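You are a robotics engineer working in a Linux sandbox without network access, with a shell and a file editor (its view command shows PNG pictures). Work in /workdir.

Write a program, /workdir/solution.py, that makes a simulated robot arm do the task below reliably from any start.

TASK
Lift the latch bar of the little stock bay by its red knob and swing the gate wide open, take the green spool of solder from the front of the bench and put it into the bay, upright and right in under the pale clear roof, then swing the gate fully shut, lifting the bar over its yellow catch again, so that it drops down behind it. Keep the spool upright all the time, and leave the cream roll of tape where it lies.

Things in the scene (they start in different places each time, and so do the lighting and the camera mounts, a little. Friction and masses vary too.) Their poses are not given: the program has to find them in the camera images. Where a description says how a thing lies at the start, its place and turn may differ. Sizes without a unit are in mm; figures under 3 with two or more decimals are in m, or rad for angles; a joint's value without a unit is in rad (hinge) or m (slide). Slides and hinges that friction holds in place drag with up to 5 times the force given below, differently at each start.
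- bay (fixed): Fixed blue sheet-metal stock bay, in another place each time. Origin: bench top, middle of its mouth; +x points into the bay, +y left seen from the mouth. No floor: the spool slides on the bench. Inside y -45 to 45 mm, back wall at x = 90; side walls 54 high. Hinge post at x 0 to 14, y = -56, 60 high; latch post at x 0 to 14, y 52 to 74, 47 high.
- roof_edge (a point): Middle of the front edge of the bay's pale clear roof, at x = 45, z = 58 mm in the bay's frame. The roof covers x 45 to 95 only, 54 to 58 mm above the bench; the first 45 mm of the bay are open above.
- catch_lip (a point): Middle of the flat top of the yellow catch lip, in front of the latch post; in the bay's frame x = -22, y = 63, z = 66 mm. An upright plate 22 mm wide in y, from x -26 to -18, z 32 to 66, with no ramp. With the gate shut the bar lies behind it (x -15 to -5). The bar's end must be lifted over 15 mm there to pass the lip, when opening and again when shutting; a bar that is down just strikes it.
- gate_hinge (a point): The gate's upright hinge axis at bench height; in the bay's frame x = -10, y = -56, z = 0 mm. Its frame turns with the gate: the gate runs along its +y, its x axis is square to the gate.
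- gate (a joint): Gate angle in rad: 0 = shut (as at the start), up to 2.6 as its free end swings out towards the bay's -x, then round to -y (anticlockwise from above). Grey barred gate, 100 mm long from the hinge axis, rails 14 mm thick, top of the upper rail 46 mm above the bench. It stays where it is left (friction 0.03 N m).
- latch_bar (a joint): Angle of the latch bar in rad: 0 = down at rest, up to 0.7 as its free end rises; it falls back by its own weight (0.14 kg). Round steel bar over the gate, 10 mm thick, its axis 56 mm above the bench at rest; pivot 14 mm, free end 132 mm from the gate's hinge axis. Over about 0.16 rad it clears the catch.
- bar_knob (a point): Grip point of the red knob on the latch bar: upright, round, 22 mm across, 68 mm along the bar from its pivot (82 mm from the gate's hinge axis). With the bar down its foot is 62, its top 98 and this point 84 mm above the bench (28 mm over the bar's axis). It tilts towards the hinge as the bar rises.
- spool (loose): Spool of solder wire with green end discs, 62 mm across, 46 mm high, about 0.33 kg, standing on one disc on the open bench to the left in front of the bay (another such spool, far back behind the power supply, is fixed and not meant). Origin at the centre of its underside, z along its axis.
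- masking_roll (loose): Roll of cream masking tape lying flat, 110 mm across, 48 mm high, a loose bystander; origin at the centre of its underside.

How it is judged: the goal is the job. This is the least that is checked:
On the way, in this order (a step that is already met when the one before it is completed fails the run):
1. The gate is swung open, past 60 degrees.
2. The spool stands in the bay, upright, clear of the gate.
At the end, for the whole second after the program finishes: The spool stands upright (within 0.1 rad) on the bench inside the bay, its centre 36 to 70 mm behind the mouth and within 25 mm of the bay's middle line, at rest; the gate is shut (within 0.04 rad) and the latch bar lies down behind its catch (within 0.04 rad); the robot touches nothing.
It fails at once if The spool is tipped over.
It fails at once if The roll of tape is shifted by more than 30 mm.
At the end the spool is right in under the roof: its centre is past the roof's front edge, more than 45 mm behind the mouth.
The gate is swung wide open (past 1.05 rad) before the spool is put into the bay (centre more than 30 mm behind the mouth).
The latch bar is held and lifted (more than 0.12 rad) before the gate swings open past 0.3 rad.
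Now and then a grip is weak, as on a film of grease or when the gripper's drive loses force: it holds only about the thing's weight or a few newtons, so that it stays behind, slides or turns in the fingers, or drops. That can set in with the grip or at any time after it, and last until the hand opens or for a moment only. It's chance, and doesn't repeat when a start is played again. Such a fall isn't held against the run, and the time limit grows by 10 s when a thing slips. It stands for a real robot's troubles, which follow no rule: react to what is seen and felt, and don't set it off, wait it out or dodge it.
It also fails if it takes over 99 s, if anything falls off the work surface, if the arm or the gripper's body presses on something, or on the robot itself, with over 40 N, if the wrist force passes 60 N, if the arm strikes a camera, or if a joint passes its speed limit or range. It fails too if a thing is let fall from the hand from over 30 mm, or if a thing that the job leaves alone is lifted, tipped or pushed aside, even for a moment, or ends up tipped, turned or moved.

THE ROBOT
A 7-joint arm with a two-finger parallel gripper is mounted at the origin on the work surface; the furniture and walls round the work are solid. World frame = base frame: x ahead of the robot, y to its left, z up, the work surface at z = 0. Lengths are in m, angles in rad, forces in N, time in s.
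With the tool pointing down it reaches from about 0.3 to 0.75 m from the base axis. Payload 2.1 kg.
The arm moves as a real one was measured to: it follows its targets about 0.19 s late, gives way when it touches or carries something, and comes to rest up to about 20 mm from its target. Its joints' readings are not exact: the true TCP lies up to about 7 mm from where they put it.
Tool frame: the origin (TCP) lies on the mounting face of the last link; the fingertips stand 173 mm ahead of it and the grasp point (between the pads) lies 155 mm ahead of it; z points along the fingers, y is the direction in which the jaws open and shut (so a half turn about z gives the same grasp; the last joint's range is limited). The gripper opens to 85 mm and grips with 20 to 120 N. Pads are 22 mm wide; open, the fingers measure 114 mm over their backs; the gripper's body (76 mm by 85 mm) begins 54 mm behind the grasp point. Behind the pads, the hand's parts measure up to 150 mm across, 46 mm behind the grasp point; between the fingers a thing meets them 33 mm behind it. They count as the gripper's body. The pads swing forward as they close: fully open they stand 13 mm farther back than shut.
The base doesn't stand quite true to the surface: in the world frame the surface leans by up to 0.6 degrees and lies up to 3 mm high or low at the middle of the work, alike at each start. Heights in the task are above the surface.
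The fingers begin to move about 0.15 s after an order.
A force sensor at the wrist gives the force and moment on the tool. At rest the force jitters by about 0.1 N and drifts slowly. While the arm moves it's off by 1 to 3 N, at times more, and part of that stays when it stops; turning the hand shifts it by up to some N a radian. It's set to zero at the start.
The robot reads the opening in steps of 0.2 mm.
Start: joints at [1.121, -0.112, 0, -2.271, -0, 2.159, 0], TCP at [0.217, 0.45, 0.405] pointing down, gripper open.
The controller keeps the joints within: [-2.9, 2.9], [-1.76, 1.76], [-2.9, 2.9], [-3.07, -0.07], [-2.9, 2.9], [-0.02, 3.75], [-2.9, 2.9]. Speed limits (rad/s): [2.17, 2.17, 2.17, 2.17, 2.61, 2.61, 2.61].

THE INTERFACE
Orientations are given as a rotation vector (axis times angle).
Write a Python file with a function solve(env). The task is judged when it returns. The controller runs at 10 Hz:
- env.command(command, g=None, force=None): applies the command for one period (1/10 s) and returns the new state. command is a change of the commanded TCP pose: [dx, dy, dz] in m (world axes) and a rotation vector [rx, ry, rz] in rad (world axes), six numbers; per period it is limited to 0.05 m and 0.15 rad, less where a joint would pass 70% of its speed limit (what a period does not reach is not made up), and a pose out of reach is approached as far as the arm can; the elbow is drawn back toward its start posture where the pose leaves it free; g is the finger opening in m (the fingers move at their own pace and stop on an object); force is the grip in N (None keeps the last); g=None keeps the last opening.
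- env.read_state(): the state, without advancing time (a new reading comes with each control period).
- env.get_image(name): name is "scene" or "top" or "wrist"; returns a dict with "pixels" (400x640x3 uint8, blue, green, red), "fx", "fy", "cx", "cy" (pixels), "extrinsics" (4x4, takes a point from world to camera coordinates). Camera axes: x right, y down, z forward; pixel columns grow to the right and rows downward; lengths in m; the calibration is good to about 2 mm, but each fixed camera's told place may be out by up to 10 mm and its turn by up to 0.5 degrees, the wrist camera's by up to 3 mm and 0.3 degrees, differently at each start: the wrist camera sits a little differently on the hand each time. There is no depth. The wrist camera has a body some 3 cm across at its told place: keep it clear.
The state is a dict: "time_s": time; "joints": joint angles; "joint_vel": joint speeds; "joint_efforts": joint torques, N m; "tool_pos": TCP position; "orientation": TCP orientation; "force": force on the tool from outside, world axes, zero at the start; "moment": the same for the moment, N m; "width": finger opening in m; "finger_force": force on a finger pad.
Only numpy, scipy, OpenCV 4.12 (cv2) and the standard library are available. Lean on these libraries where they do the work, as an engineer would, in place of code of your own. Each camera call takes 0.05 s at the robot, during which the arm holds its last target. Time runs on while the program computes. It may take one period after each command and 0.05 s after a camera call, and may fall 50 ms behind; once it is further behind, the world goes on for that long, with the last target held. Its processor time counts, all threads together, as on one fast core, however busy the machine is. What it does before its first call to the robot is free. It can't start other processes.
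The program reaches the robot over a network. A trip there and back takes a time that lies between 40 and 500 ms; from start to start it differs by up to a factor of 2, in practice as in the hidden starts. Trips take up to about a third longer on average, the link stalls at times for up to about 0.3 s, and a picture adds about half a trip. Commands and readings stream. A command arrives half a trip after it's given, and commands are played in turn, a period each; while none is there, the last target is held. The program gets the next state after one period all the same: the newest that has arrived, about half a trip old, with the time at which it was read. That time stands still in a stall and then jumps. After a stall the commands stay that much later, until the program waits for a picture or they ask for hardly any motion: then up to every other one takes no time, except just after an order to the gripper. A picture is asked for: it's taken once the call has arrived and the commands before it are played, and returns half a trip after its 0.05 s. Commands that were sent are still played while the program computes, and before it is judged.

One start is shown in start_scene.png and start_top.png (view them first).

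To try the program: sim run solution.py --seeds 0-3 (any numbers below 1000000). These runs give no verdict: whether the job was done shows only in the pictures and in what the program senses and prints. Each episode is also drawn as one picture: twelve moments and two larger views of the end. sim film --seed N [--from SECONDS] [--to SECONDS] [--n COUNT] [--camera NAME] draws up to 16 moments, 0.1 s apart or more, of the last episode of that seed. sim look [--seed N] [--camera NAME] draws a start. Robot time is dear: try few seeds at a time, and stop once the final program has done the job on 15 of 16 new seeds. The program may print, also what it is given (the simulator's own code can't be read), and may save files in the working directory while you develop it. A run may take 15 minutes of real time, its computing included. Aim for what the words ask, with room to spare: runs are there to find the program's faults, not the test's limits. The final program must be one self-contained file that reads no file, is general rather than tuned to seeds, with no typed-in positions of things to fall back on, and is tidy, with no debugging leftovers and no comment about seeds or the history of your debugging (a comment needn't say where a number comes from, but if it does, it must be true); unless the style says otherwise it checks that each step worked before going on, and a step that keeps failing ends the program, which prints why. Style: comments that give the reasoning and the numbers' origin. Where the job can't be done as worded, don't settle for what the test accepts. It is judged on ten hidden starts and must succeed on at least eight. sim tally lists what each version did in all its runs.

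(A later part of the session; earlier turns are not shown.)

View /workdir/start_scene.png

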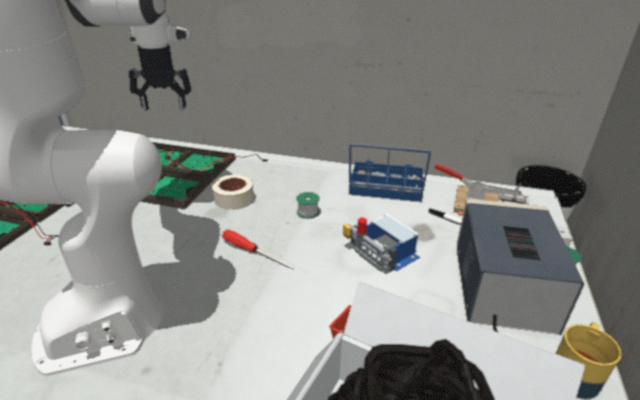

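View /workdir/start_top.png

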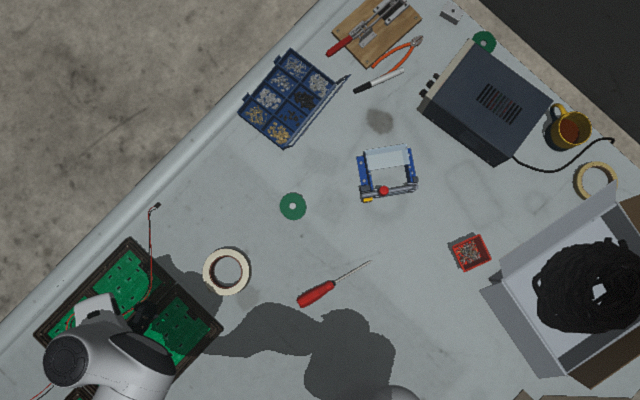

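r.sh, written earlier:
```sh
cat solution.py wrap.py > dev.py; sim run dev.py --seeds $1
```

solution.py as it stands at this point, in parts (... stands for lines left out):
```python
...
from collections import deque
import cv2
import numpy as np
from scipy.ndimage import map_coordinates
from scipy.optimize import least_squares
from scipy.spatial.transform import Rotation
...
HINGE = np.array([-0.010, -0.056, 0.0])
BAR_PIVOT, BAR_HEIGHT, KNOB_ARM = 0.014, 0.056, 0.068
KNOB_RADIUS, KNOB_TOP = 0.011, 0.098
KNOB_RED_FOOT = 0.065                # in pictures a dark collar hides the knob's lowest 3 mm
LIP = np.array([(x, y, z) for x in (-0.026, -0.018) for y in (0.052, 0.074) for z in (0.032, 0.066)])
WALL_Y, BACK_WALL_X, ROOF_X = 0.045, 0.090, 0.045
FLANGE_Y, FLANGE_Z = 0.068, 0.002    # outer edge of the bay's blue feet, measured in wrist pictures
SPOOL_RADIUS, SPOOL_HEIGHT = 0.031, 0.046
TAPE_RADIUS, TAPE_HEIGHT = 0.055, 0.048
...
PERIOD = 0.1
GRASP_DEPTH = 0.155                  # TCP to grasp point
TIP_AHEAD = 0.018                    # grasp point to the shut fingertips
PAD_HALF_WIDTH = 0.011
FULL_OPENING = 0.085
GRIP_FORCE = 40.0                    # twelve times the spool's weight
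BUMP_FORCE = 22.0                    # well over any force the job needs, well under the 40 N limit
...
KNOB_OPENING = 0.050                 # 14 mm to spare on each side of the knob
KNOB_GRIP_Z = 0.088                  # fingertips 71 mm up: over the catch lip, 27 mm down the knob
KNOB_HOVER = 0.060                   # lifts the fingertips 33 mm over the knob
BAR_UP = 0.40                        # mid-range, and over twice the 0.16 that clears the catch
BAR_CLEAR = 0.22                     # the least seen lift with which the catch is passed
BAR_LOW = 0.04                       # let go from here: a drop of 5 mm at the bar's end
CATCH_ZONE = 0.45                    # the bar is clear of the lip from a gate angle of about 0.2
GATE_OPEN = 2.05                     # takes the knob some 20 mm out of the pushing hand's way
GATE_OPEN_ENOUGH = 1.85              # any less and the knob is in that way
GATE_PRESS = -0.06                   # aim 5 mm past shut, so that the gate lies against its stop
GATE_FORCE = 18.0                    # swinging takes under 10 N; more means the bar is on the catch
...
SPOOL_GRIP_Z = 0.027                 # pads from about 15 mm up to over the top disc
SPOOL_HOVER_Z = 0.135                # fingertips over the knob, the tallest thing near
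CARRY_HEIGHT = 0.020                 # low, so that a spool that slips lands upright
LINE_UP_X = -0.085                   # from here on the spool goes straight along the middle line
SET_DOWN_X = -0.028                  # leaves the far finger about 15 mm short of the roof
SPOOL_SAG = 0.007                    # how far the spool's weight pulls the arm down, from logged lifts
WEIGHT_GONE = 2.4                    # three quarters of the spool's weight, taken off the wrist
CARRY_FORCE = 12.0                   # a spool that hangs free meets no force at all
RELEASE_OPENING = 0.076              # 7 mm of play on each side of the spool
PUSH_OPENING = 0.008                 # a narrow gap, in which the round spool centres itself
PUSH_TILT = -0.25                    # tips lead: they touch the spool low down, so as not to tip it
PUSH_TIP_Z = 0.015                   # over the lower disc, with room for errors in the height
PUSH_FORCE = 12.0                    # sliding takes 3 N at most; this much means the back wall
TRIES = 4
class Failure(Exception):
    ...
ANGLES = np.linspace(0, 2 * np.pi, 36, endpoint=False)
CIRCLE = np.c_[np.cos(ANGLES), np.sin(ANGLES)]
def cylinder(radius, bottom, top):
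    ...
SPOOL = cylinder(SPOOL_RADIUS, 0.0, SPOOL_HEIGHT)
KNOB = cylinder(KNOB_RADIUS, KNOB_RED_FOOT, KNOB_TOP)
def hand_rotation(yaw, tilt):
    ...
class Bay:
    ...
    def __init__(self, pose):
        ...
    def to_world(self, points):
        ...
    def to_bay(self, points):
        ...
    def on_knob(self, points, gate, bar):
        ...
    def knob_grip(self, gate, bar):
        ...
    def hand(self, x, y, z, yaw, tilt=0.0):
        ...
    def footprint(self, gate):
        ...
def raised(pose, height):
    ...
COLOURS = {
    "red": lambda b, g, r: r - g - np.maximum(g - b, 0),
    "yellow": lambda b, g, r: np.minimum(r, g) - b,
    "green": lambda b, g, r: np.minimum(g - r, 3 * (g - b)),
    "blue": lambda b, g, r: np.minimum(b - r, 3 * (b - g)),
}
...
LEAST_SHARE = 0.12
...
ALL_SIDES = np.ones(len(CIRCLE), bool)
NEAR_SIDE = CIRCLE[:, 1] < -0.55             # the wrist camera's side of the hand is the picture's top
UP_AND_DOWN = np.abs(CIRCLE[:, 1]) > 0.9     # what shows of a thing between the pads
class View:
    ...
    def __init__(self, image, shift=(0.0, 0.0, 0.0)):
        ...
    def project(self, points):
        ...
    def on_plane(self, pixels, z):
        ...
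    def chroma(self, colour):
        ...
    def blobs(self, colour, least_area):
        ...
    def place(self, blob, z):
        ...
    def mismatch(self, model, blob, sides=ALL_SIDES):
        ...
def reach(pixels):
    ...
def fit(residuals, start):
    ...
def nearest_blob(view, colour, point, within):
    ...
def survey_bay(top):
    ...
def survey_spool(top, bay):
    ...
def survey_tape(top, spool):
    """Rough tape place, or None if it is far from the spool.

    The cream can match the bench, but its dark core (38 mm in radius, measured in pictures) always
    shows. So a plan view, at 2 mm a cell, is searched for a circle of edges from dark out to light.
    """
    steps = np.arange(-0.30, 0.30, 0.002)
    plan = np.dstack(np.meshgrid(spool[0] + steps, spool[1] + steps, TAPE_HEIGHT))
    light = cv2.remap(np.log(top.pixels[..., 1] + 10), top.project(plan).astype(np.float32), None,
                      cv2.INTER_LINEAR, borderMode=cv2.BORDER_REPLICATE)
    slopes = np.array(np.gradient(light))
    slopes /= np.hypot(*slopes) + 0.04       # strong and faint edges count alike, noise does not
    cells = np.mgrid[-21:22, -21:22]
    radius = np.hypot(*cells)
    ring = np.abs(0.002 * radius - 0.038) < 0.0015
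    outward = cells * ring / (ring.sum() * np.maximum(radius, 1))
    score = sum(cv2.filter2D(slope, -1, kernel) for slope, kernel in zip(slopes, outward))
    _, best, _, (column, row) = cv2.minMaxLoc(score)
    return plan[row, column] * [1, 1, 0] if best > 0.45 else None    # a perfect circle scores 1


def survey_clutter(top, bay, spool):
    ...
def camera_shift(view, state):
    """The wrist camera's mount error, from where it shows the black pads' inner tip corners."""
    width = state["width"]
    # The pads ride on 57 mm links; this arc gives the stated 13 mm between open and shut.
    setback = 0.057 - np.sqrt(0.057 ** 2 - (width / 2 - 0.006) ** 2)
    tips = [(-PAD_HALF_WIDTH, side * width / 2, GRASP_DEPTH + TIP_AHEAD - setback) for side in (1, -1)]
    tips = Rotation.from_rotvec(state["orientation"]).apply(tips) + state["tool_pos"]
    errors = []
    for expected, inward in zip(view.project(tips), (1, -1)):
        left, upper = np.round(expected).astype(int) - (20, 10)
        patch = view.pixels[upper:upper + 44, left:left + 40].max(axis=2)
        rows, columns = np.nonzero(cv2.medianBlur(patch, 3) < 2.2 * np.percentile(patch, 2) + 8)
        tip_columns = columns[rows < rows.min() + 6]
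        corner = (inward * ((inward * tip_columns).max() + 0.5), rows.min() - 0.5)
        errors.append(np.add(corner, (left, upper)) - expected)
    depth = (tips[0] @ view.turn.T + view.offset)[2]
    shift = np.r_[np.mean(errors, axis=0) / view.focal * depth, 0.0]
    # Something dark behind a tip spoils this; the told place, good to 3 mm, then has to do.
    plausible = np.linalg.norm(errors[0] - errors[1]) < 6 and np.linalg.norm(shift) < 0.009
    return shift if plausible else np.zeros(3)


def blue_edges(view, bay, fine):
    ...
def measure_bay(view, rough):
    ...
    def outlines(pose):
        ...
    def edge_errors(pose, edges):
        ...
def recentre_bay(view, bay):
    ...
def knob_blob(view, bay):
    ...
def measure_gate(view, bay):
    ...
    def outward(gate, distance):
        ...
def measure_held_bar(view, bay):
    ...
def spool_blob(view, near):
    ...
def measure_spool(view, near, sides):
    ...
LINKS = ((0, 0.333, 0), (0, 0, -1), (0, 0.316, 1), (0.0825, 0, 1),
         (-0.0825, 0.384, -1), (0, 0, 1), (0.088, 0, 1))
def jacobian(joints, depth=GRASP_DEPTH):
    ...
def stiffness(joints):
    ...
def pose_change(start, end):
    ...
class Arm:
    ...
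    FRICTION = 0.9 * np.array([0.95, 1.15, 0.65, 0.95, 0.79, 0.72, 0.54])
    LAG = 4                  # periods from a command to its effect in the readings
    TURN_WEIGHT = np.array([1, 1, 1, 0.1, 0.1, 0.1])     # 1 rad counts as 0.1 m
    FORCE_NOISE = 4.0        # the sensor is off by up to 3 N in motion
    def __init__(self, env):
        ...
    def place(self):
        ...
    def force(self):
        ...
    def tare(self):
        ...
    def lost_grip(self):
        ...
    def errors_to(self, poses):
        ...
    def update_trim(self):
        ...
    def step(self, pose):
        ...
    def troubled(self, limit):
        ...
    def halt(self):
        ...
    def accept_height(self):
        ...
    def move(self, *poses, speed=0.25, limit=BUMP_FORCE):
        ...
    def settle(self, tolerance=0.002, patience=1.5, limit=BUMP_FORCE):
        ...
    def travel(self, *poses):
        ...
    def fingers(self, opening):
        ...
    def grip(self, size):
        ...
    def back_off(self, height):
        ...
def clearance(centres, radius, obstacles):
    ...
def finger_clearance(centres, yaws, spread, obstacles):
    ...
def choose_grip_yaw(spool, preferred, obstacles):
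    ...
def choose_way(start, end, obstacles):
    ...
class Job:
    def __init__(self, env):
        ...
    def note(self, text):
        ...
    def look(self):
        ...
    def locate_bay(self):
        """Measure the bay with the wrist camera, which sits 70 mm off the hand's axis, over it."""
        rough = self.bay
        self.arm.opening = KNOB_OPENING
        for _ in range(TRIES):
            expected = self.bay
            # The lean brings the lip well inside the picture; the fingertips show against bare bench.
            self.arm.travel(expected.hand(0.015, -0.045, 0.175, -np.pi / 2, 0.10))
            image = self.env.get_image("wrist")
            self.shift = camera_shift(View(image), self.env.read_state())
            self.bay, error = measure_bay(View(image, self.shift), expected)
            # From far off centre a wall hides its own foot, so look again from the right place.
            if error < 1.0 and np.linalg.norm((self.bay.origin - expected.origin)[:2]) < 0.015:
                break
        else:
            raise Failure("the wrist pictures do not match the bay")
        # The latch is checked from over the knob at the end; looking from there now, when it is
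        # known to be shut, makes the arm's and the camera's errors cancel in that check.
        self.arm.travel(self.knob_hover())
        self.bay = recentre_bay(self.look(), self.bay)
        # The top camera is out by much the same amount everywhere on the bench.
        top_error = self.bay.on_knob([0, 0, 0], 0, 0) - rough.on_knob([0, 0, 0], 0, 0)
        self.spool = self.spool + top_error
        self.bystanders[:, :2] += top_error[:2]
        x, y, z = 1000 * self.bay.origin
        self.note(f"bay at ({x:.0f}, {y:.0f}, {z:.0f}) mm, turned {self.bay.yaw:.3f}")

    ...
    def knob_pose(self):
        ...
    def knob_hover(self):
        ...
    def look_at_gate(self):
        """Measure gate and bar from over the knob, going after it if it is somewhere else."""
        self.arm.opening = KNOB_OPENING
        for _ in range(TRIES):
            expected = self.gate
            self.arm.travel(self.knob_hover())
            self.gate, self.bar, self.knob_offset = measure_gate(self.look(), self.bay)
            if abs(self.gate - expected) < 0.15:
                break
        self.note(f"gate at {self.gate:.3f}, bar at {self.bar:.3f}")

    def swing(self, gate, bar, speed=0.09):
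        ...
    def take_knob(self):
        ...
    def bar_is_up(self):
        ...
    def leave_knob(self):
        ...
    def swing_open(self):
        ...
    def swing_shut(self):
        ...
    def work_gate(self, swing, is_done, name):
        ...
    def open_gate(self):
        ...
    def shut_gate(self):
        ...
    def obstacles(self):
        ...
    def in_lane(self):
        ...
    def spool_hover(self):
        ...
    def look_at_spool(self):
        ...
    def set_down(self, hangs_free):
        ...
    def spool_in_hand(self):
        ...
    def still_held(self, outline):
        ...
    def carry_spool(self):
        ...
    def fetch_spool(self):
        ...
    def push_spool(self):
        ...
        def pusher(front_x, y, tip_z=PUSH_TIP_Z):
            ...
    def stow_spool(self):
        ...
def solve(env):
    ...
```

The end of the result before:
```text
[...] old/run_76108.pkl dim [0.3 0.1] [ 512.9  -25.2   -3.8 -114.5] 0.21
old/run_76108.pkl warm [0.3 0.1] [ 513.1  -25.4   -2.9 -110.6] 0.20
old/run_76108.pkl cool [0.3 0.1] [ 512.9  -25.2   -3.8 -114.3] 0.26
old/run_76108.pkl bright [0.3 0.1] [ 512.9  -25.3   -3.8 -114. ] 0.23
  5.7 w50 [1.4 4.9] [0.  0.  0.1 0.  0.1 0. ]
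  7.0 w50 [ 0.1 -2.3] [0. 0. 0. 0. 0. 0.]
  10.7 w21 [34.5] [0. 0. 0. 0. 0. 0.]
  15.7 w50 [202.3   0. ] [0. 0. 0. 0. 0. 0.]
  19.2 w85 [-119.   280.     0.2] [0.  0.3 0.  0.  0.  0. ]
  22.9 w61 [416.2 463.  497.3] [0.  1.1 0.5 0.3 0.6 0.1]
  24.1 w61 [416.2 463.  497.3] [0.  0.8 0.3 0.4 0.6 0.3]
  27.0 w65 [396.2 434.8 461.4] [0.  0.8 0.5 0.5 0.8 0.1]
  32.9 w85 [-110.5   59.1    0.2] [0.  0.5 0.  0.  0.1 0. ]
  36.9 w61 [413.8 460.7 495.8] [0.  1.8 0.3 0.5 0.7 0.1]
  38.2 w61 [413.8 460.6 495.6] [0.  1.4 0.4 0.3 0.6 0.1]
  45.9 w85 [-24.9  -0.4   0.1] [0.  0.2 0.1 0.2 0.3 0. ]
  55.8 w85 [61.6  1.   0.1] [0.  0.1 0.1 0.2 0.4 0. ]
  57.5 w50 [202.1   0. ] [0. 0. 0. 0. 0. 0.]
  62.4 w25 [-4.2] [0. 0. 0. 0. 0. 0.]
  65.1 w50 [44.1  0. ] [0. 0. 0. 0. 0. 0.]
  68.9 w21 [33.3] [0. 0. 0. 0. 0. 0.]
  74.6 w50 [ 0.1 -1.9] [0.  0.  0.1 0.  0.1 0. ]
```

```bash
cd /workdir; python3 - <<'E'
s=open('solution.py').read()
def rep(a,b):
    global s
    assert s.count(a)==1,(s.count(a),a); s=s.replace(a,b)
rep('''    return plan[row, column] * [1, 1, 0] if best > 0.45 else None    # a perfect circle scores 1
''','''    # In trial pictures the roll scored 0.8 or more, and other things up to 0.6.
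    return plan[row, column] * [1, 1, 0] if best > 0.65 else None
''')
rep("; the told place, good to 3 mm, then has to do.",", and then no correction is made.")
rep('''        for _ in range(TRIES):
            expected = self.bay
''','''        for attempt in range(TRIES):
            expected = self.bay
''')
rep("expected.hand(0.015, -0.045,","expected.hand(0.015, -0.052,")
rep('''            # From far off centre a wall hides its own foot, so look again from the right place.
            if error < 1.0 and np.linalg.norm((self.bay.origin - expected.origin)[:2]) < 0.015:
''','''            # From off centre a wall hides its own foot, or lies behind a fingertip: look again.
            centred = np.linalg.norm((self.bay.origin - expected.origin)[:2]) < 0.015
            if error < 1.0 and centred and (self.shift.any() or attempt > 0):
''')
open('solution.py','w').write(s)
E
rm d/run_*; sh r.sh 100; sh r.sh 103
```

```text
seed 100: ran (55.13 s, 0.17 s of it while the program computed)
  peaks (forces smoothed over 0.04 s; joint_speed as a share of its limit): {'wrist_N': 12.43, 'joint_speed': 0.68}
  printed:
      6.0 s  bay at (565, -67, -3) mm, turned -0.128
    shift [0.2 5.3 0. ] tape [0.34025374 0.29485707 0.055     ] 158 spool [ 0.48825374  0.28685707 -0.00274319]
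      9.5 s  bar lifted to 0.38
     14.3 s  gate at 2.053, bar at 0.000
     17.6 s  spool at (-117, 348) mm in the bay's frame
     21.9 s  the spool has moved 0.5 px in the hand
     32.1 s  spool at (-27, -4) mm in the bay's frame
     41.4 s  spool at (59, -5) mm in the bay's frame
     43.2 s  gate at 2.053, bar at 0.000
     48.0 s  bar lifted to 0.36
     53.4 s  gate at -0.001, bar at -0.006
     53.4 s  done: the spool is under the roof and the gate is latched
    d/run_28915.pkl
seed 100 drawn, picture: /workdir/pics/film_16_100.png
1 run
seed 103: ran (58.4 s, 0.14 s of it while the program computed)
  peaks (forces smoothed over 0.04 s; joint_speed as a share of its limit): {'wrist_N': 11.92, 'joint_speed': 0.66}
  printed:
      7.4 s  bay at (506, -76, -3) mm, turned 0.110
    shift [0. 0. 0.] tape [0.3901867 0.2988012 0.055    ] 69 spool [ 0.4361867   0.1848012  -0.00259776]
     11.1 s  bar lifted to 0.36
     16.1 s  gate at 2.016, bar at 0.000
     19.8 s  spool at (-39, 270) mm in the bay's frame
     24.6 s  the spool has moved 0.3 px in the hand
     34.2 s  spool at (-23, 4) mm in the bay's frame
     44.3 s  spool at (62, -1) mm in the bay's frame
     46.1 s  gate at 2.014, bar at 0.000
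     51.3 s  bar lifted to 0.36
     56.8 s  gate at -0.002, bar at 0.001
     56.8 s  done: the spool is under the roof and the gate is latched
    d/run_14262.pkl
seed 103 drawn, picture: /workdir/pics/film_17_103.png
1 run
```

```bash
cd /workdir; python3 - <<'E'
import pickle,numpy as np,glob
s=open('solution.py').read().replace("    depth = (tips[0]","    print(np.round(errors,1),np.percentile(patch,2))\n    depth = (tips[0]")
exec(s);o=[]
for f in glob.glob('d/run_*')+glob.glob('old/run_*'):
  log=pickle.load(open(f,'rb'))
  for n,im,st in log['img'][1:3]:
    if st['tool_pos'][2]>.32:
        print(f,camera_shift(View(im),st))
        o.append(cv2.convertScaleAbs(cv2.resize(im['pixels'][225:295,230:420],None,fx=5,fy=5,interpolation=cv2.INTER_NEAREST),alpha=1.5))
cv2.imwrite('m.png',np.vstack(o[:4]))
E
```

View /workdir/m.png

```text
[[ 19.9 -10.8]
 [-20.3 -10.7]] 48.0
d/run_14262.pkl [0. 0. 0.]
[[  3.5   9.5]
 [-20.2  -9.2]] 52.0
d/run_14262.pkl [0. 0. 0.]
[[ 1.8 11.3]
 [-0.7 12.5]] 53.0
d/run_28915.pkl [0.00024941 0.00526536 0.        ]
[[-1.   8.8]
 [-0.6  9. ]] 10.0
old/run_44189.pkl [-0.00036303  0.00391736  0.        ]
[[ 1.6  0.7]
 [-0.  -0.2]] 38.0
old/run_76108.pkl [0.00034425 0.00010987 0.        ]
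[[ 1.3  2.7]
 [-0.   1.7]] 39.0
old/run_76108.pkl [0.00028279 0.00096448 0.        ]
```

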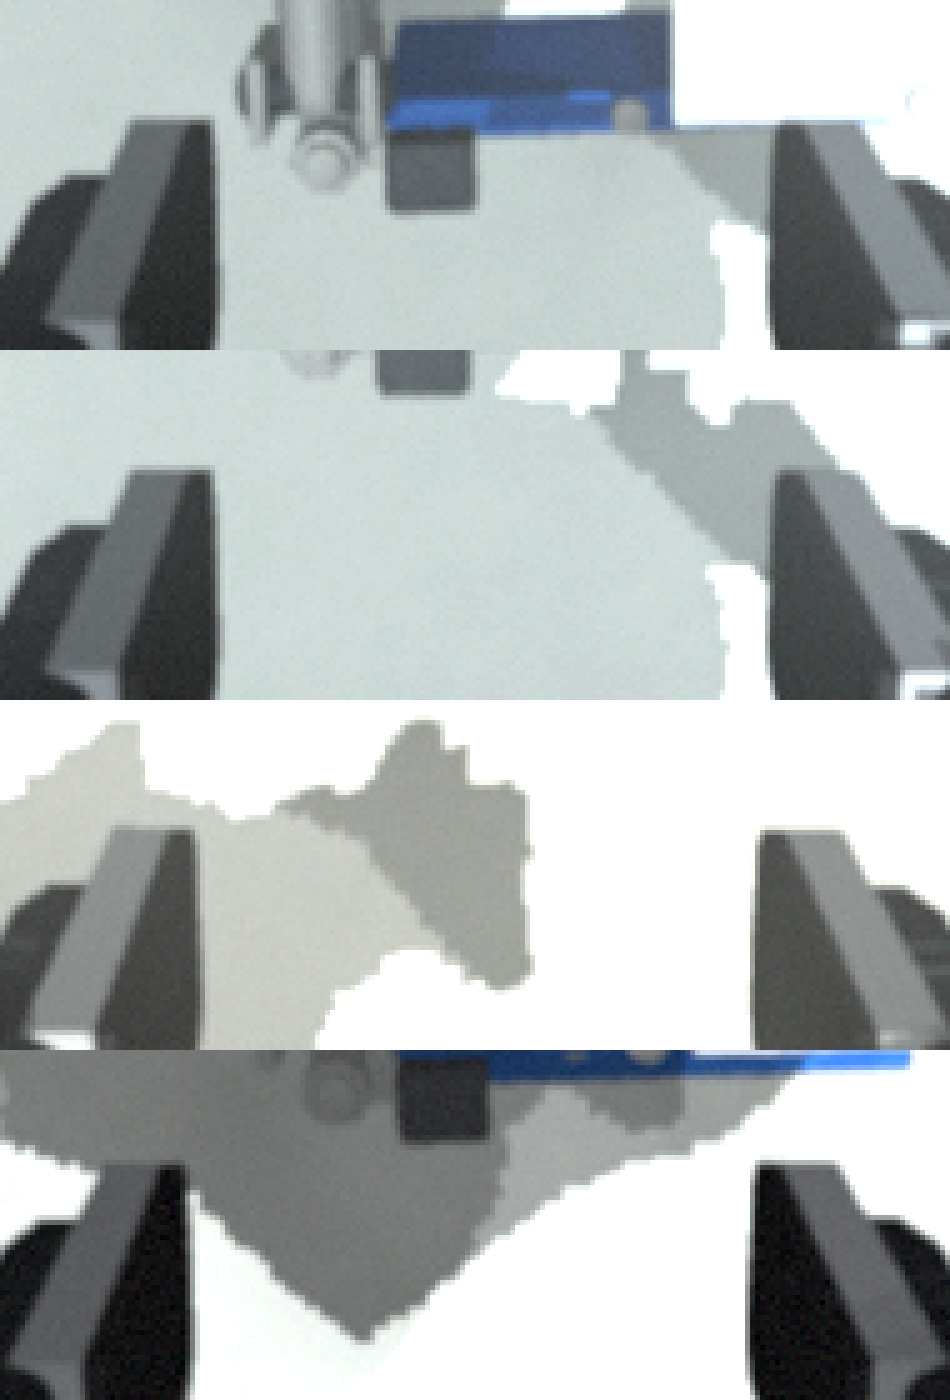

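```bash
cd /workdir; python3 - <<'E'
s=open('solution.py').read()
a='''        rows, columns = np.nonzero(cv2.medianBlur(patch, 3) < 2.2 * np.percentile(patch, 2) + 8)
'''
assert a in s
s=s.replace(a,'''        # Glare lifts the pad's black, but even shadowed bench stays some 50 grey levels over it.
        rows, columns = np.nonzero(cv2.medianBlur(patch, 3) < np.percentile(patch, 2) + 28)
''')
open('solution.py','w').write(s)
import pickle,glob
exec(s.replace("    depth = (tips[0]","    print(np.round(errors,1).ravel(),end=' ')\n    depth = (tips[0]"))
for f in glob.glob('d/run_*')+glob.glob('old/run_*'):
  log=pickle.load(open(f,'rb'))
  for n,im,st in log['img'][1:3]:
    if st['tool_pos'][2]>.32: print(f,np.round(camera_shift(View(im),st)*1e3,1))
E
sim run solution.py --seeds 200-203
```

```text
[ 19.9  -9.8 -20.3 -10.7] d/run_14262.pkl [0. 0. 0.]
[ 2.5 10.5  1.8 10.8] d/run_14262.pkl [1.  4.7 0. ]
[ 0.8 12.3  0.3 13.5] d/run_28915.pkl [0.2 5.7 0. ]
[-1.   7.8 -0.6  9. ] old/run_44189.pkl [-0.4  3.7  0. ]
[ 1.6  0.7 -0.   0.8] old/run_76108.pkl [0.3 0.3 0. ]
[ 1.3  2.7 -0.   2.7] old/run_76108.pkl [0.3 1.2 0. ]
seed 200: ran (52.73 s, 0.05 s of it while the program computed)
  peaks (forces smoothed over 0.04 s; joint_speed as a share of its limit): {'wrist_N': 15.64, 'joint_speed': 0.61}
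  printed:
      5.6 s  bay at (523, 50, -2) mm, turned -0.080
      9.0 s  bar lifted to 0.37
     13.7 s  gate at 2.053, bar at 0.000
     16.9 s  spool at (-77, 184) mm in the bay's frame
     21.4 s  the spool has moved 0.5 px in the hand
     29.6 s  spool at (-26, -2) mm in the bay's frame
     39.2 s  spool at (60, -5) mm in the bay's frame
     41.0 s  gate at 2.050, bar at 0.000
     45.8 s  bar lifted to 0.35
     51.1 s  gate at 0.001, bar at 0.000
     51.1 s  done: the spool is under the roof and the gate is latched
seed 201: ran (55.71 s)
  peaks (forces smoothed over 0.04 s; joint_speed as a share of its limit): {'wrist_N': 11.93, 'joint_speed': 0.61}
  printed:
      6.0 s  bay at (552, -27, -3) mm, turned 0.032
      9.9 s  bar lifted to 0.38
     15.1 s  gate at 2.049, bar at 0.000
     18.9 s  spool at (-143, 183) mm in the bay's frame
     24.6 s  the spool has moved 0.2 px in the hand
     32.8 s  spool at (-28, -1) mm in the bay's frame
     41.6 s  spool at (59, -4) mm in the bay's frame
     43.3 s  gate at 2.047, bar at 0.000
     48.4 s  bar lifted to 0.36
     54.0 s  gate at -0.002, bar at 0.001
     54.0 s  done: the spool is under the roof and the gate is latched
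seed 202: ran (62.68 s, 0.05 s of it while the program computed)
  peaks (forces smoothed over 0.04 s; joint_speed as a share of its limit): {'wrist_N': 10.36, 'joint_speed': 0.59}
  printed:
      6.4 s  bay at (571, -84, -3) mm, turned 0.064
     10.0 s  bar lifted to 0.37
     14.8 s  gate at 2.070, bar at 0.000
     17.5 s  spool at (-121, 167) mm in the bay's frame
     23.5 s  the spool has moved 35.7 px in the hand
     23.5 s  the spool slipped or met something on the way
     27.0 s  spool at (-122, 167) mm in the bay's frame
     31.4 s  the spool has moved 0.3 px in the hand
     40.0 s  spool at (-24, 1) mm in the bay's frame
     49.1 s  spool at (63, -0) mm in the bay's frame
     50.9 s  gate at 2.070, bar at 0.000
     55.6 s  bar lifted to 0.38
     61.0 s  gate at -0.002, bar at 0.001
     61.0 s  done: the spool is under the roof and the gate is latched
seed 203: ran (55.16 s)
  peaks (forces smoothed over 0.04 s; joint_speed as a share of its limit): {'wrist_N': 12.03, 'joint_speed': 0.61}
  printed:
      7.4 s  bay at (563, -121, -6) mm, turned -0.072
     10.8 s  bar lifted to 0.36
     16.1 s  gate at 2.060, bar at 0.000
     19.0 s  spool at (-134, 191) mm in the bay's frame
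     23.5 s  the spool has moved 0.2 px in the hand
     32.5 s  spool at (-29, -2) mm in the bay's frame
     41.5 s  spool at (56, -4) mm in the bay's frame
     43.0 s  gate at 2.059, bar at 0.000
     47.9 s  bar lifted to 0.35
     53.4 s  gate at -0.002, bar at -0.002
     53.4 s  done: the spool is under the roof and the gate is latched
seed 200 drawn, picture: /workdir/pics/film_21_200.png
seed 201 drawn, picture: /workdir/pics/film_21_201.png
seed 202 drawn, picture: /workdir/pics/film_21_202.png
seed 203 drawn, picture: /workdir/pics/film_21_203.png
4 run
```

```bash
cd /workdir; sim run solution.py --seeds 204-209
```

```text
seed 204: ran (52.13 s, 0.05 s of it while the program computed)
  peaks (forces smoothed over 0.04 s; joint_speed as a share of its limit): {'wrist_N': 11.28, 'joint_speed': 0.56}
  printed:
      5.8 s  bay at (613, -32, -2) mm, turned -0.072
     10.0 s  bar lifted to 0.36
     15.0 s  gate at 2.079, bar at 0.000
     17.6 s  spool at (-184, 81) mm in the bay's frame
     23.3 s  the spool has moved 0.2 px in the hand
     30.5 s  spool at (-24, 0) mm in the bay's frame
     39.1 s  spool at (64, -3) mm in the bay's frame
     40.6 s  gate at 2.077, bar at 0.000
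     45.1 s  bar lifted to 0.36
     50.5 s  gate at -0.002, bar at 0.001
     50.5 s  done: the spool is under the roof and the gate is latched
seed 205: ran (51.26 s, 0.1 s of it while the program computed)
  peaks (forces smoothed over 0.04 s; joint_speed as a share of its limit): {'wrist_N': 9.12, 'joint_speed': 0.62}
  printed:
      6.1 s  bay at (624, -58, 0) mm, turned -0.088
      9.6 s  bar lifted to 0.37
     14.1 s  gate at 2.084, bar at 0.000
     17.0 s  spool at (-83, 176) mm in the bay's frame
     21.8 s  the spool has moved 0.2 px in the hand
     30.2 s  spool at (-26, -0) mm in the bay's frame
     38.7 s  spool at (61, -5) mm in the bay's frame
     40.4 s  gate at 2.083, bar at 0.000
     44.4 s  bar lifted to 0.39
     49.7 s  gate at -0.002, bar at 0.002
     49.7 s  done: the spool is under the roof and the gate is latched
seed 206: ran (54.38 s, 0.07 s of it while the program computed)
  peaks (forces smoothed over 0.04 s; joint_speed as a share of its limit): {'wrist_N': 12.89, 'joint_speed': 0.63}
  printed:
      5.8 s  bay at (571, 2, -1) mm, turned -0.036
      9.3 s  bar lifted to 0.36
     14.7 s  gate at 2.052, bar at 0.000
     17.5 s  spool at (-70, 211) mm in the bay's frame
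     22.0 s  the spool has moved 0.5 px in the hand
     31.3 s  spool at (-27, -2) mm in the bay's frame
     40.9 s  spool at (59, -6) mm in the bay's frame
     42.6 s  gate at 2.051, bar at 0.000
     47.3 s  bar lifted to 0.35
     52.7 s  gate at -0.001, bar at -0.001
     52.7 s  done: the spool is under the roof and the gate is latched
seed 207: ran (51.76 s)
  peaks (forces smoothed over 0.04 s; joint_speed as a share of its limit): {'wrist_N': 10.89, 'joint_speed': 0.63}
  printed:
      6.0 s  bay at (548, -51, -2) mm, turned 0.030
      9.4 s  bar lifted to 0.37
     14.1 s  gate at 2.062, bar at 0.000
     16.7 s  spool at (-60, 178) mm in the bay's frame
     20.8 s  the spool has moved 0.4 px in the hand
     29.1 s  spool at (-28, -2) mm in the bay's frame
     38.5 s  spool at (57, -5) mm in the bay's frame
     40.2 s  gate at 2.061, bar at 0.000
     45.0 s  bar lifted to 0.36
     50.1 s  gate at -0.001, bar at 0.001
     50.1 s  done: the spool is under the roof and the gate is latched
seed 208: ran (52.75 s, 0.06 s of it while the program computed)
  peaks (forces smoothed over 0.04 s; joint_speed as a share of its limit): {'wrist_N': 10.15, 'joint_speed': 0.66}
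  printed:
      6.0 s  bay at (604, -21, 1) mm, turned 0.016
      9.7 s  bar lifted to 0.37
     14.8 s  gate at 2.047, bar at 0.000
     17.6 s  spool at (-61, 278) mm in the bay's frame
     21.7 s  the spool has moved 0.5 px in the hand
     30.4 s  spool at (-27, -1) mm in the bay's frame
     39.2 s  spool at (60, -3) mm in the bay's frame
     41.0 s  gate at 2.044, bar at 0.000
     45.8 s  bar lifted to 0.37
     51.1 s  gate at -0.003, bar at 0.001
     51.1 s  done: the spool is under the roof and the gate is latched
seed 209: ran (54.78 s)
  peaks (forces smoothed over 0.04 s; joint_speed as a share of its limit): {'wrist_N': 9.94, 'joint_speed': 0.62}
  printed:
      6.1 s  bay at (565, -109, -2) mm, turned -0.134
      9.7 s  bar lifted to 0.37
     14.4 s  gate at 2.053, bar at 0.000
     18.2 s  spool at (-191, 337) mm in the bay's frame
     22.7 s  the spool has moved 0.5 px in the hand
     33.1 s  spool at (-28, -4) mm in the bay's frame
     41.6 s  spool at (58, -7) mm in the bay's frame
     43.2 s  gate at 2.051, bar at 0.000
     48.0 s  bar lifted to 0.37
     53.2 s  gate at -0.002, bar at 0.002
     53.2 s  done: the spool is under the roof and the gate is latched
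seed 204 drawn, picture: /workdir/pics/film_27_204.png
seed 205 drawn, picture: /workdir/pics/film_27_205.png
seed 206 drawn, picture: /workdir/pics/film_27_206.png
seed 207 drawn, picture: /workdir/pics/film_27_207.png
seed 208 drawn, picture: /workdir/pics/film_27_208.png
seed 209 drawn, picture: /workdir/pics/film_27_209.png
6 run
```

```bash
cd /workdir; sim run solution.py --seeds 210-215; python3 - <<'E'
import cv2,glob,numpy as np
W=[];T=[]
for s in range(200,216):
    I=cv2.imread(glob.glob(f'pics/film_*_{s}.png')[0]);w=I[675+110:675+400,170:520].copy();cv2.putText(w,str(s),(5,25),0,.8,(0,0,255),2);W.append(w)
    st=cv2.resize(I[:225,:300][60:170,70:230],(350,240));en=cv2.resize(I[450:675,900:][60:170,70:230],(350,240));T.append(np.vstack([st,en]))
cv2.imwrite('m.png',np.vstack([np.hstack(W[i:i+4]) for i in range(0,16,4)]))
cv2.imwrite('m2.png',np.vstack([np.hstack((T+[T[0]*0]*2)[i:i+6]) for i in range(0,18,6)]))
E
```

View /workdir/m.png

View /workdir/m2.png

```text
seed 210: ran (51.43 s)
  peaks (forces smoothed over 0.04 s; joint_speed as a share of its limit): {'wrist_N': 9.34, 'joint_speed': 0.6}
  printed:
      6.3 s  bay at (590, -60, -2) mm, turned 0.050
      9.9 s  bar lifted to 0.38
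     14.5 s  gate at 2.070, bar at 0.000
     17.1 s  spool at (-42, 132) mm in the bay's frame
     22.2 s  the spool has moved 0.5 px in the hand
     30.4 s  spool at (-26, 1) mm in the bay's frame
     38.9 s  spool at (62, 0) mm in the bay's frame
     40.6 s  gate at 2.071, bar at 0.000
     44.6 s  bar lifted to 0.39
     49.9 s  gate at -0.001, bar at -0.004
     49.9 s  done: the spool is under the roof and the gate is latched
seed 211: ran (67.93 s)
  peaks (forces smoothed over 0.04 s; joint_speed as a share of its limit): {'wrist_N': 10.95, 'joint_speed': 0.62}
  printed:
      6.3 s  bay at (567, -115, -2) mm, turned 0.047
     10.8 s  bar lifted to 0.38
     15.9 s  gate at 2.073, bar at 0.000
     19.3 s  spool at (-38, 427) mm in the bay's frame
     24.5 s  the spool has moved 33.8 px in the hand
     24.5 s  the spool slipped or met something on the way
     27.9 s  spool at (-38, 423) mm in the bay's frame
     33.1 s  the spool has moved 0.5 px in the hand
     44.7 s  spool at (-26, -1) mm in the bay's frame
     54.2 s  spool at (62, -5) mm in the bay's frame
     56.1 s  gate at 2.073, bar at 0.000
     60.8 s  bar lifted to 0.37
     66.2 s  gate at -0.001, bar at -0.005
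     66.2 s  done: the spool is under the roof and the gate is latched
seed 212: ran (51.31 s, 0.07 s of it while the program computed)
  peaks (forces smoothed over 0.04 s; joint_speed as a share of its limit): {'wrist_N': 9.88, 'joint_speed': 0.6}
  printed:
      5.7 s  bay at (585, -12, -1) mm, turned 0.093
      9.8 s  bar lifted to 0.38
     14.6 s  gate at 2.051, bar at 0.000
     17.3 s  spool at (-61, 160) mm in the bay's frame
     21.7 s  the spool has moved 0.5 px in the hand
     30.1 s  spool at (-26, 2) mm in the bay's frame
     38.5 s  spool at (60, -3) mm in the bay's frame
     40.1 s  gate at 2.049, bar at 0.000
     44.2 s  bar lifted to 0.36
     49.6 s  gate at -0.000, bar at -0.008
     49.6 s  done: the spool is under the roof and the gate is latched
seed 213: ran (54.07 s, 0.13 s of it while the program computed)
  peaks (forces smoothed over 0.04 s; joint_speed as a share of its limit): {'wrist_N': 9.45, 'joint_speed': 0.69}
  printed:
      6.1 s  bay at (606, -58, -1) mm, turned -0.027
      9.8 s  bar lifted to 0.38
     14.7 s  gate at 2.074, bar at 0.000
     17.6 s  spool at (-74, 345) mm in the bay's frame
     21.7 s  the spool has moved 0.3 px in the hand
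     31.8 s  spool at (-25, -2) mm in the bay's frame
     40.8 s  spool at (62, -8) mm in the bay's frame
     42.5 s  gate at 2.072, bar at 0.000
     47.0 s  bar lifted to 0.37
     52.4 s  gate at -0.001, bar at 0.001
     52.4 s  done: the spool is under the roof and the gate is latched
seed 214: ran (54.66 s, 0.15 s of it while the program computed)
  peaks (forces smoothed over 0.04 s; joint_speed as a share of its limit): {'wrist_N': 12.09, 'joint_speed': 0.58}
  printed:
      6.3 s  bay at (617, -34, -2) mm, turned 0.126
     10.1 s  bar lifted to 0.38
     15.4 s  gate at 2.047, bar at 0.000
     18.1 s  spool at (-95, 146) mm in the bay's frame
     23.8 s  the spool has moved 0.5 px in the hand
     31.6 s  spool at (-28, -0) mm in the bay's frame
     41.2 s  spool at (59, -4) mm in the bay's frame
     42.9 s  gate at 2.045, bar at 0.000
     47.5 s  bar lifted to 0.36
     53.0 s  gate at -0.003, bar at 0.002
     53.0 s  done: the spool is under the roof and the gate is latched
seed 215: ran (53.41 s)
  peaks (forces smoothed over 0.04 s; joint_speed as a share of its limit): {'wrist_N': 11.42, 'joint_speed': 0.66}
  printed:
      6.0 s  bay at (559, -69, -3) mm, turned 0.110
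      9.4 s  bar lifted to 0.35
     14.4 s  gate at 2.052, bar at 0.000
     17.3 s  spool at (3, 324) mm in the bay's frame
     21.3 s  the spool has moved 0.5 px in the hand
     31.1 s  spool at (-27, -1) mm in the bay's frame
     40.0 s  spool at (59, -3) mm in the bay's frame
     41.5 s  gate at 2.051, bar at 0.000
     46.0 s  bar lifted to 0.36
     51.7 s  gate at -0.003, bar at -0.000
     51.7 s  done: the spool is under the roof and the gate is latched
seed 210 drawn, picture: /workdir/pics/film_33_210.png
seed 211 drawn, picture: /workdir/pics/film_33_211.png
seed 212 drawn, picture: /workdir/pics/film_33_212.png
seed 213 drawn, picture: /workdir/pics/film_33_213.png
seed 214 drawn, picture: /workdir/pics/film_33_214.png
seed 215 drawn, picture: /workdir/pics/film_33_215.png
6 run
```

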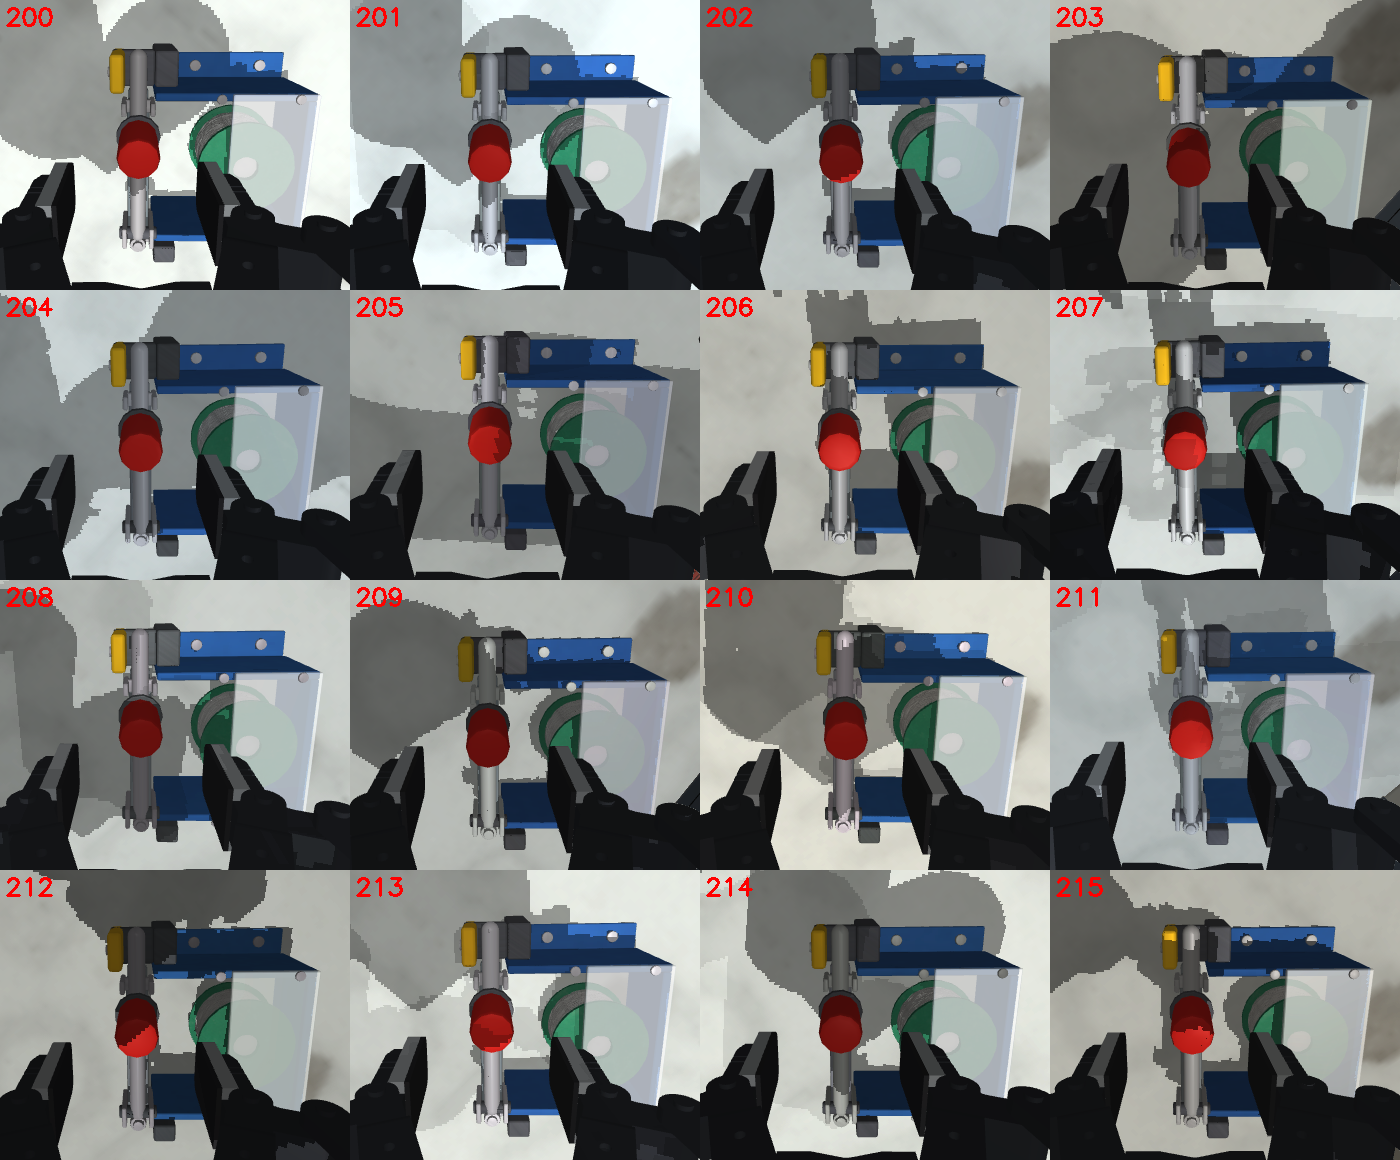

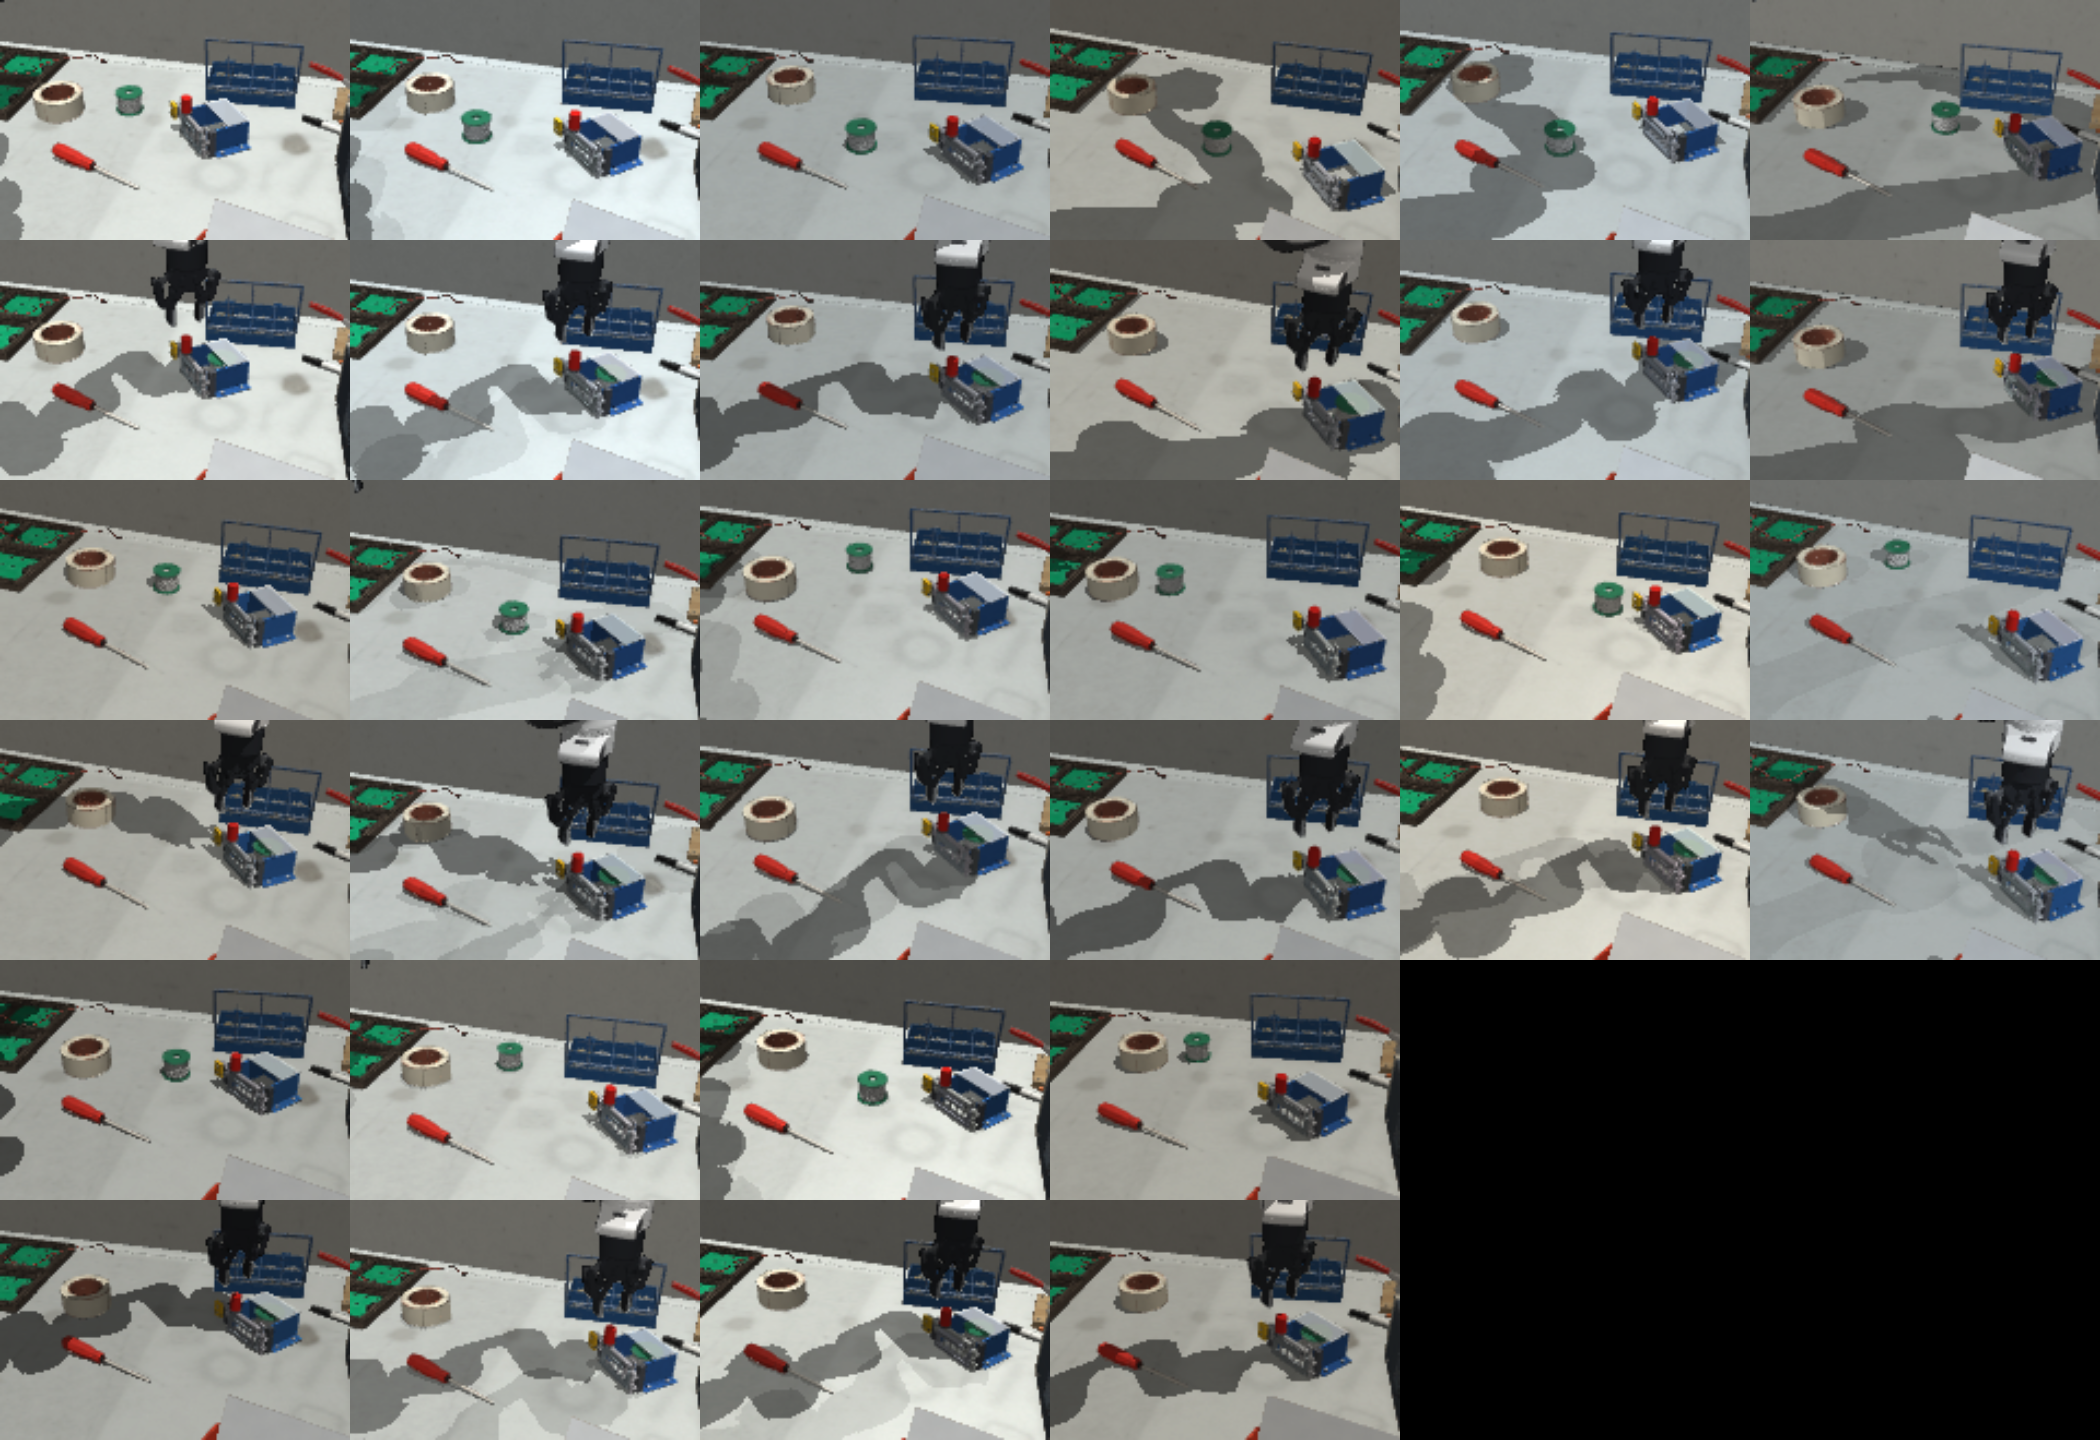

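```bash
cd /workdir; sim tally; mkdir -p scratch; for f in *.py r.sh m.png m2.png d old __pycache__; do [ "$f" != solution.py ] && mv "$f" scratch/; done; ls; grep -n -i -E "seed|debug|pickle|open\(" solution.py; wc -l solution.py
```

```text
version 1, probe.py: 1 runs, on seeds 0; peak wrist force 0 N, highest fall 0 mm, largest shift of a thing to be left alone 0 mm
version 2, probe.py: 1 runs, on seeds 0; peak wrist force 1 N, highest fall 0 mm, largest shift of a thing to be left alone 0 mm
version 3, dev.py: 1 runs, on seeds 0; peak wrist force 11 N, highest fall 0 mm, largest shift of a thing to be left alone 0 mm
version 4, dev.py: 2 runs, on seeds 0-1; peak wrist force 12 N, highest fall 0 mm, largest shift of a thing to be left alone 0 mm
version 5, dev.py: 3 runs, on seeds 1-3; peak wrist force 14 N, highest fall 0 mm, largest shift of a thing to be left alone 0 mm
version 6, deva.py: 1 runs, on seeds 7; peak wrist force 13 N, highest fall 0 mm, largest shift of a thing to be left alone 0 mm
version 7, devb.py: 1 runs, on seeds 4; peak wrist force 13 N, highest fall 15 mm, largest shift of a thing to be left alone 0 mm
version 8, solution.py: 4 runs, on seeds 100-103; peak wrist force 13 N, highest fall 0 mm, largest shift of a thing to be left alone 0 mm
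version 9, dev.py: 1 runs, on seeds 103; peak wrist force 2 N, highest fall 0 mm, largest shift of a thing to be left alone 0 mm
version 10, dev.py: 2 runs, on seeds 100,103; peak wrist force 12 N, highest fall 0 mm, largest shift of a thing to be left alone 0 mm
version 11, solution.py as it stands: 16 runs, on seeds 200-215; peak wrist force 16 N, highest fall 0 mm, largest shift of a thing to be left alone 0 mm
pics
scratch
solution.py
start_scene.png
start_top.png
781:    def swing_open(self):
971 solution.py
mv: cannot stat '__pycache__': No such file or directory
```

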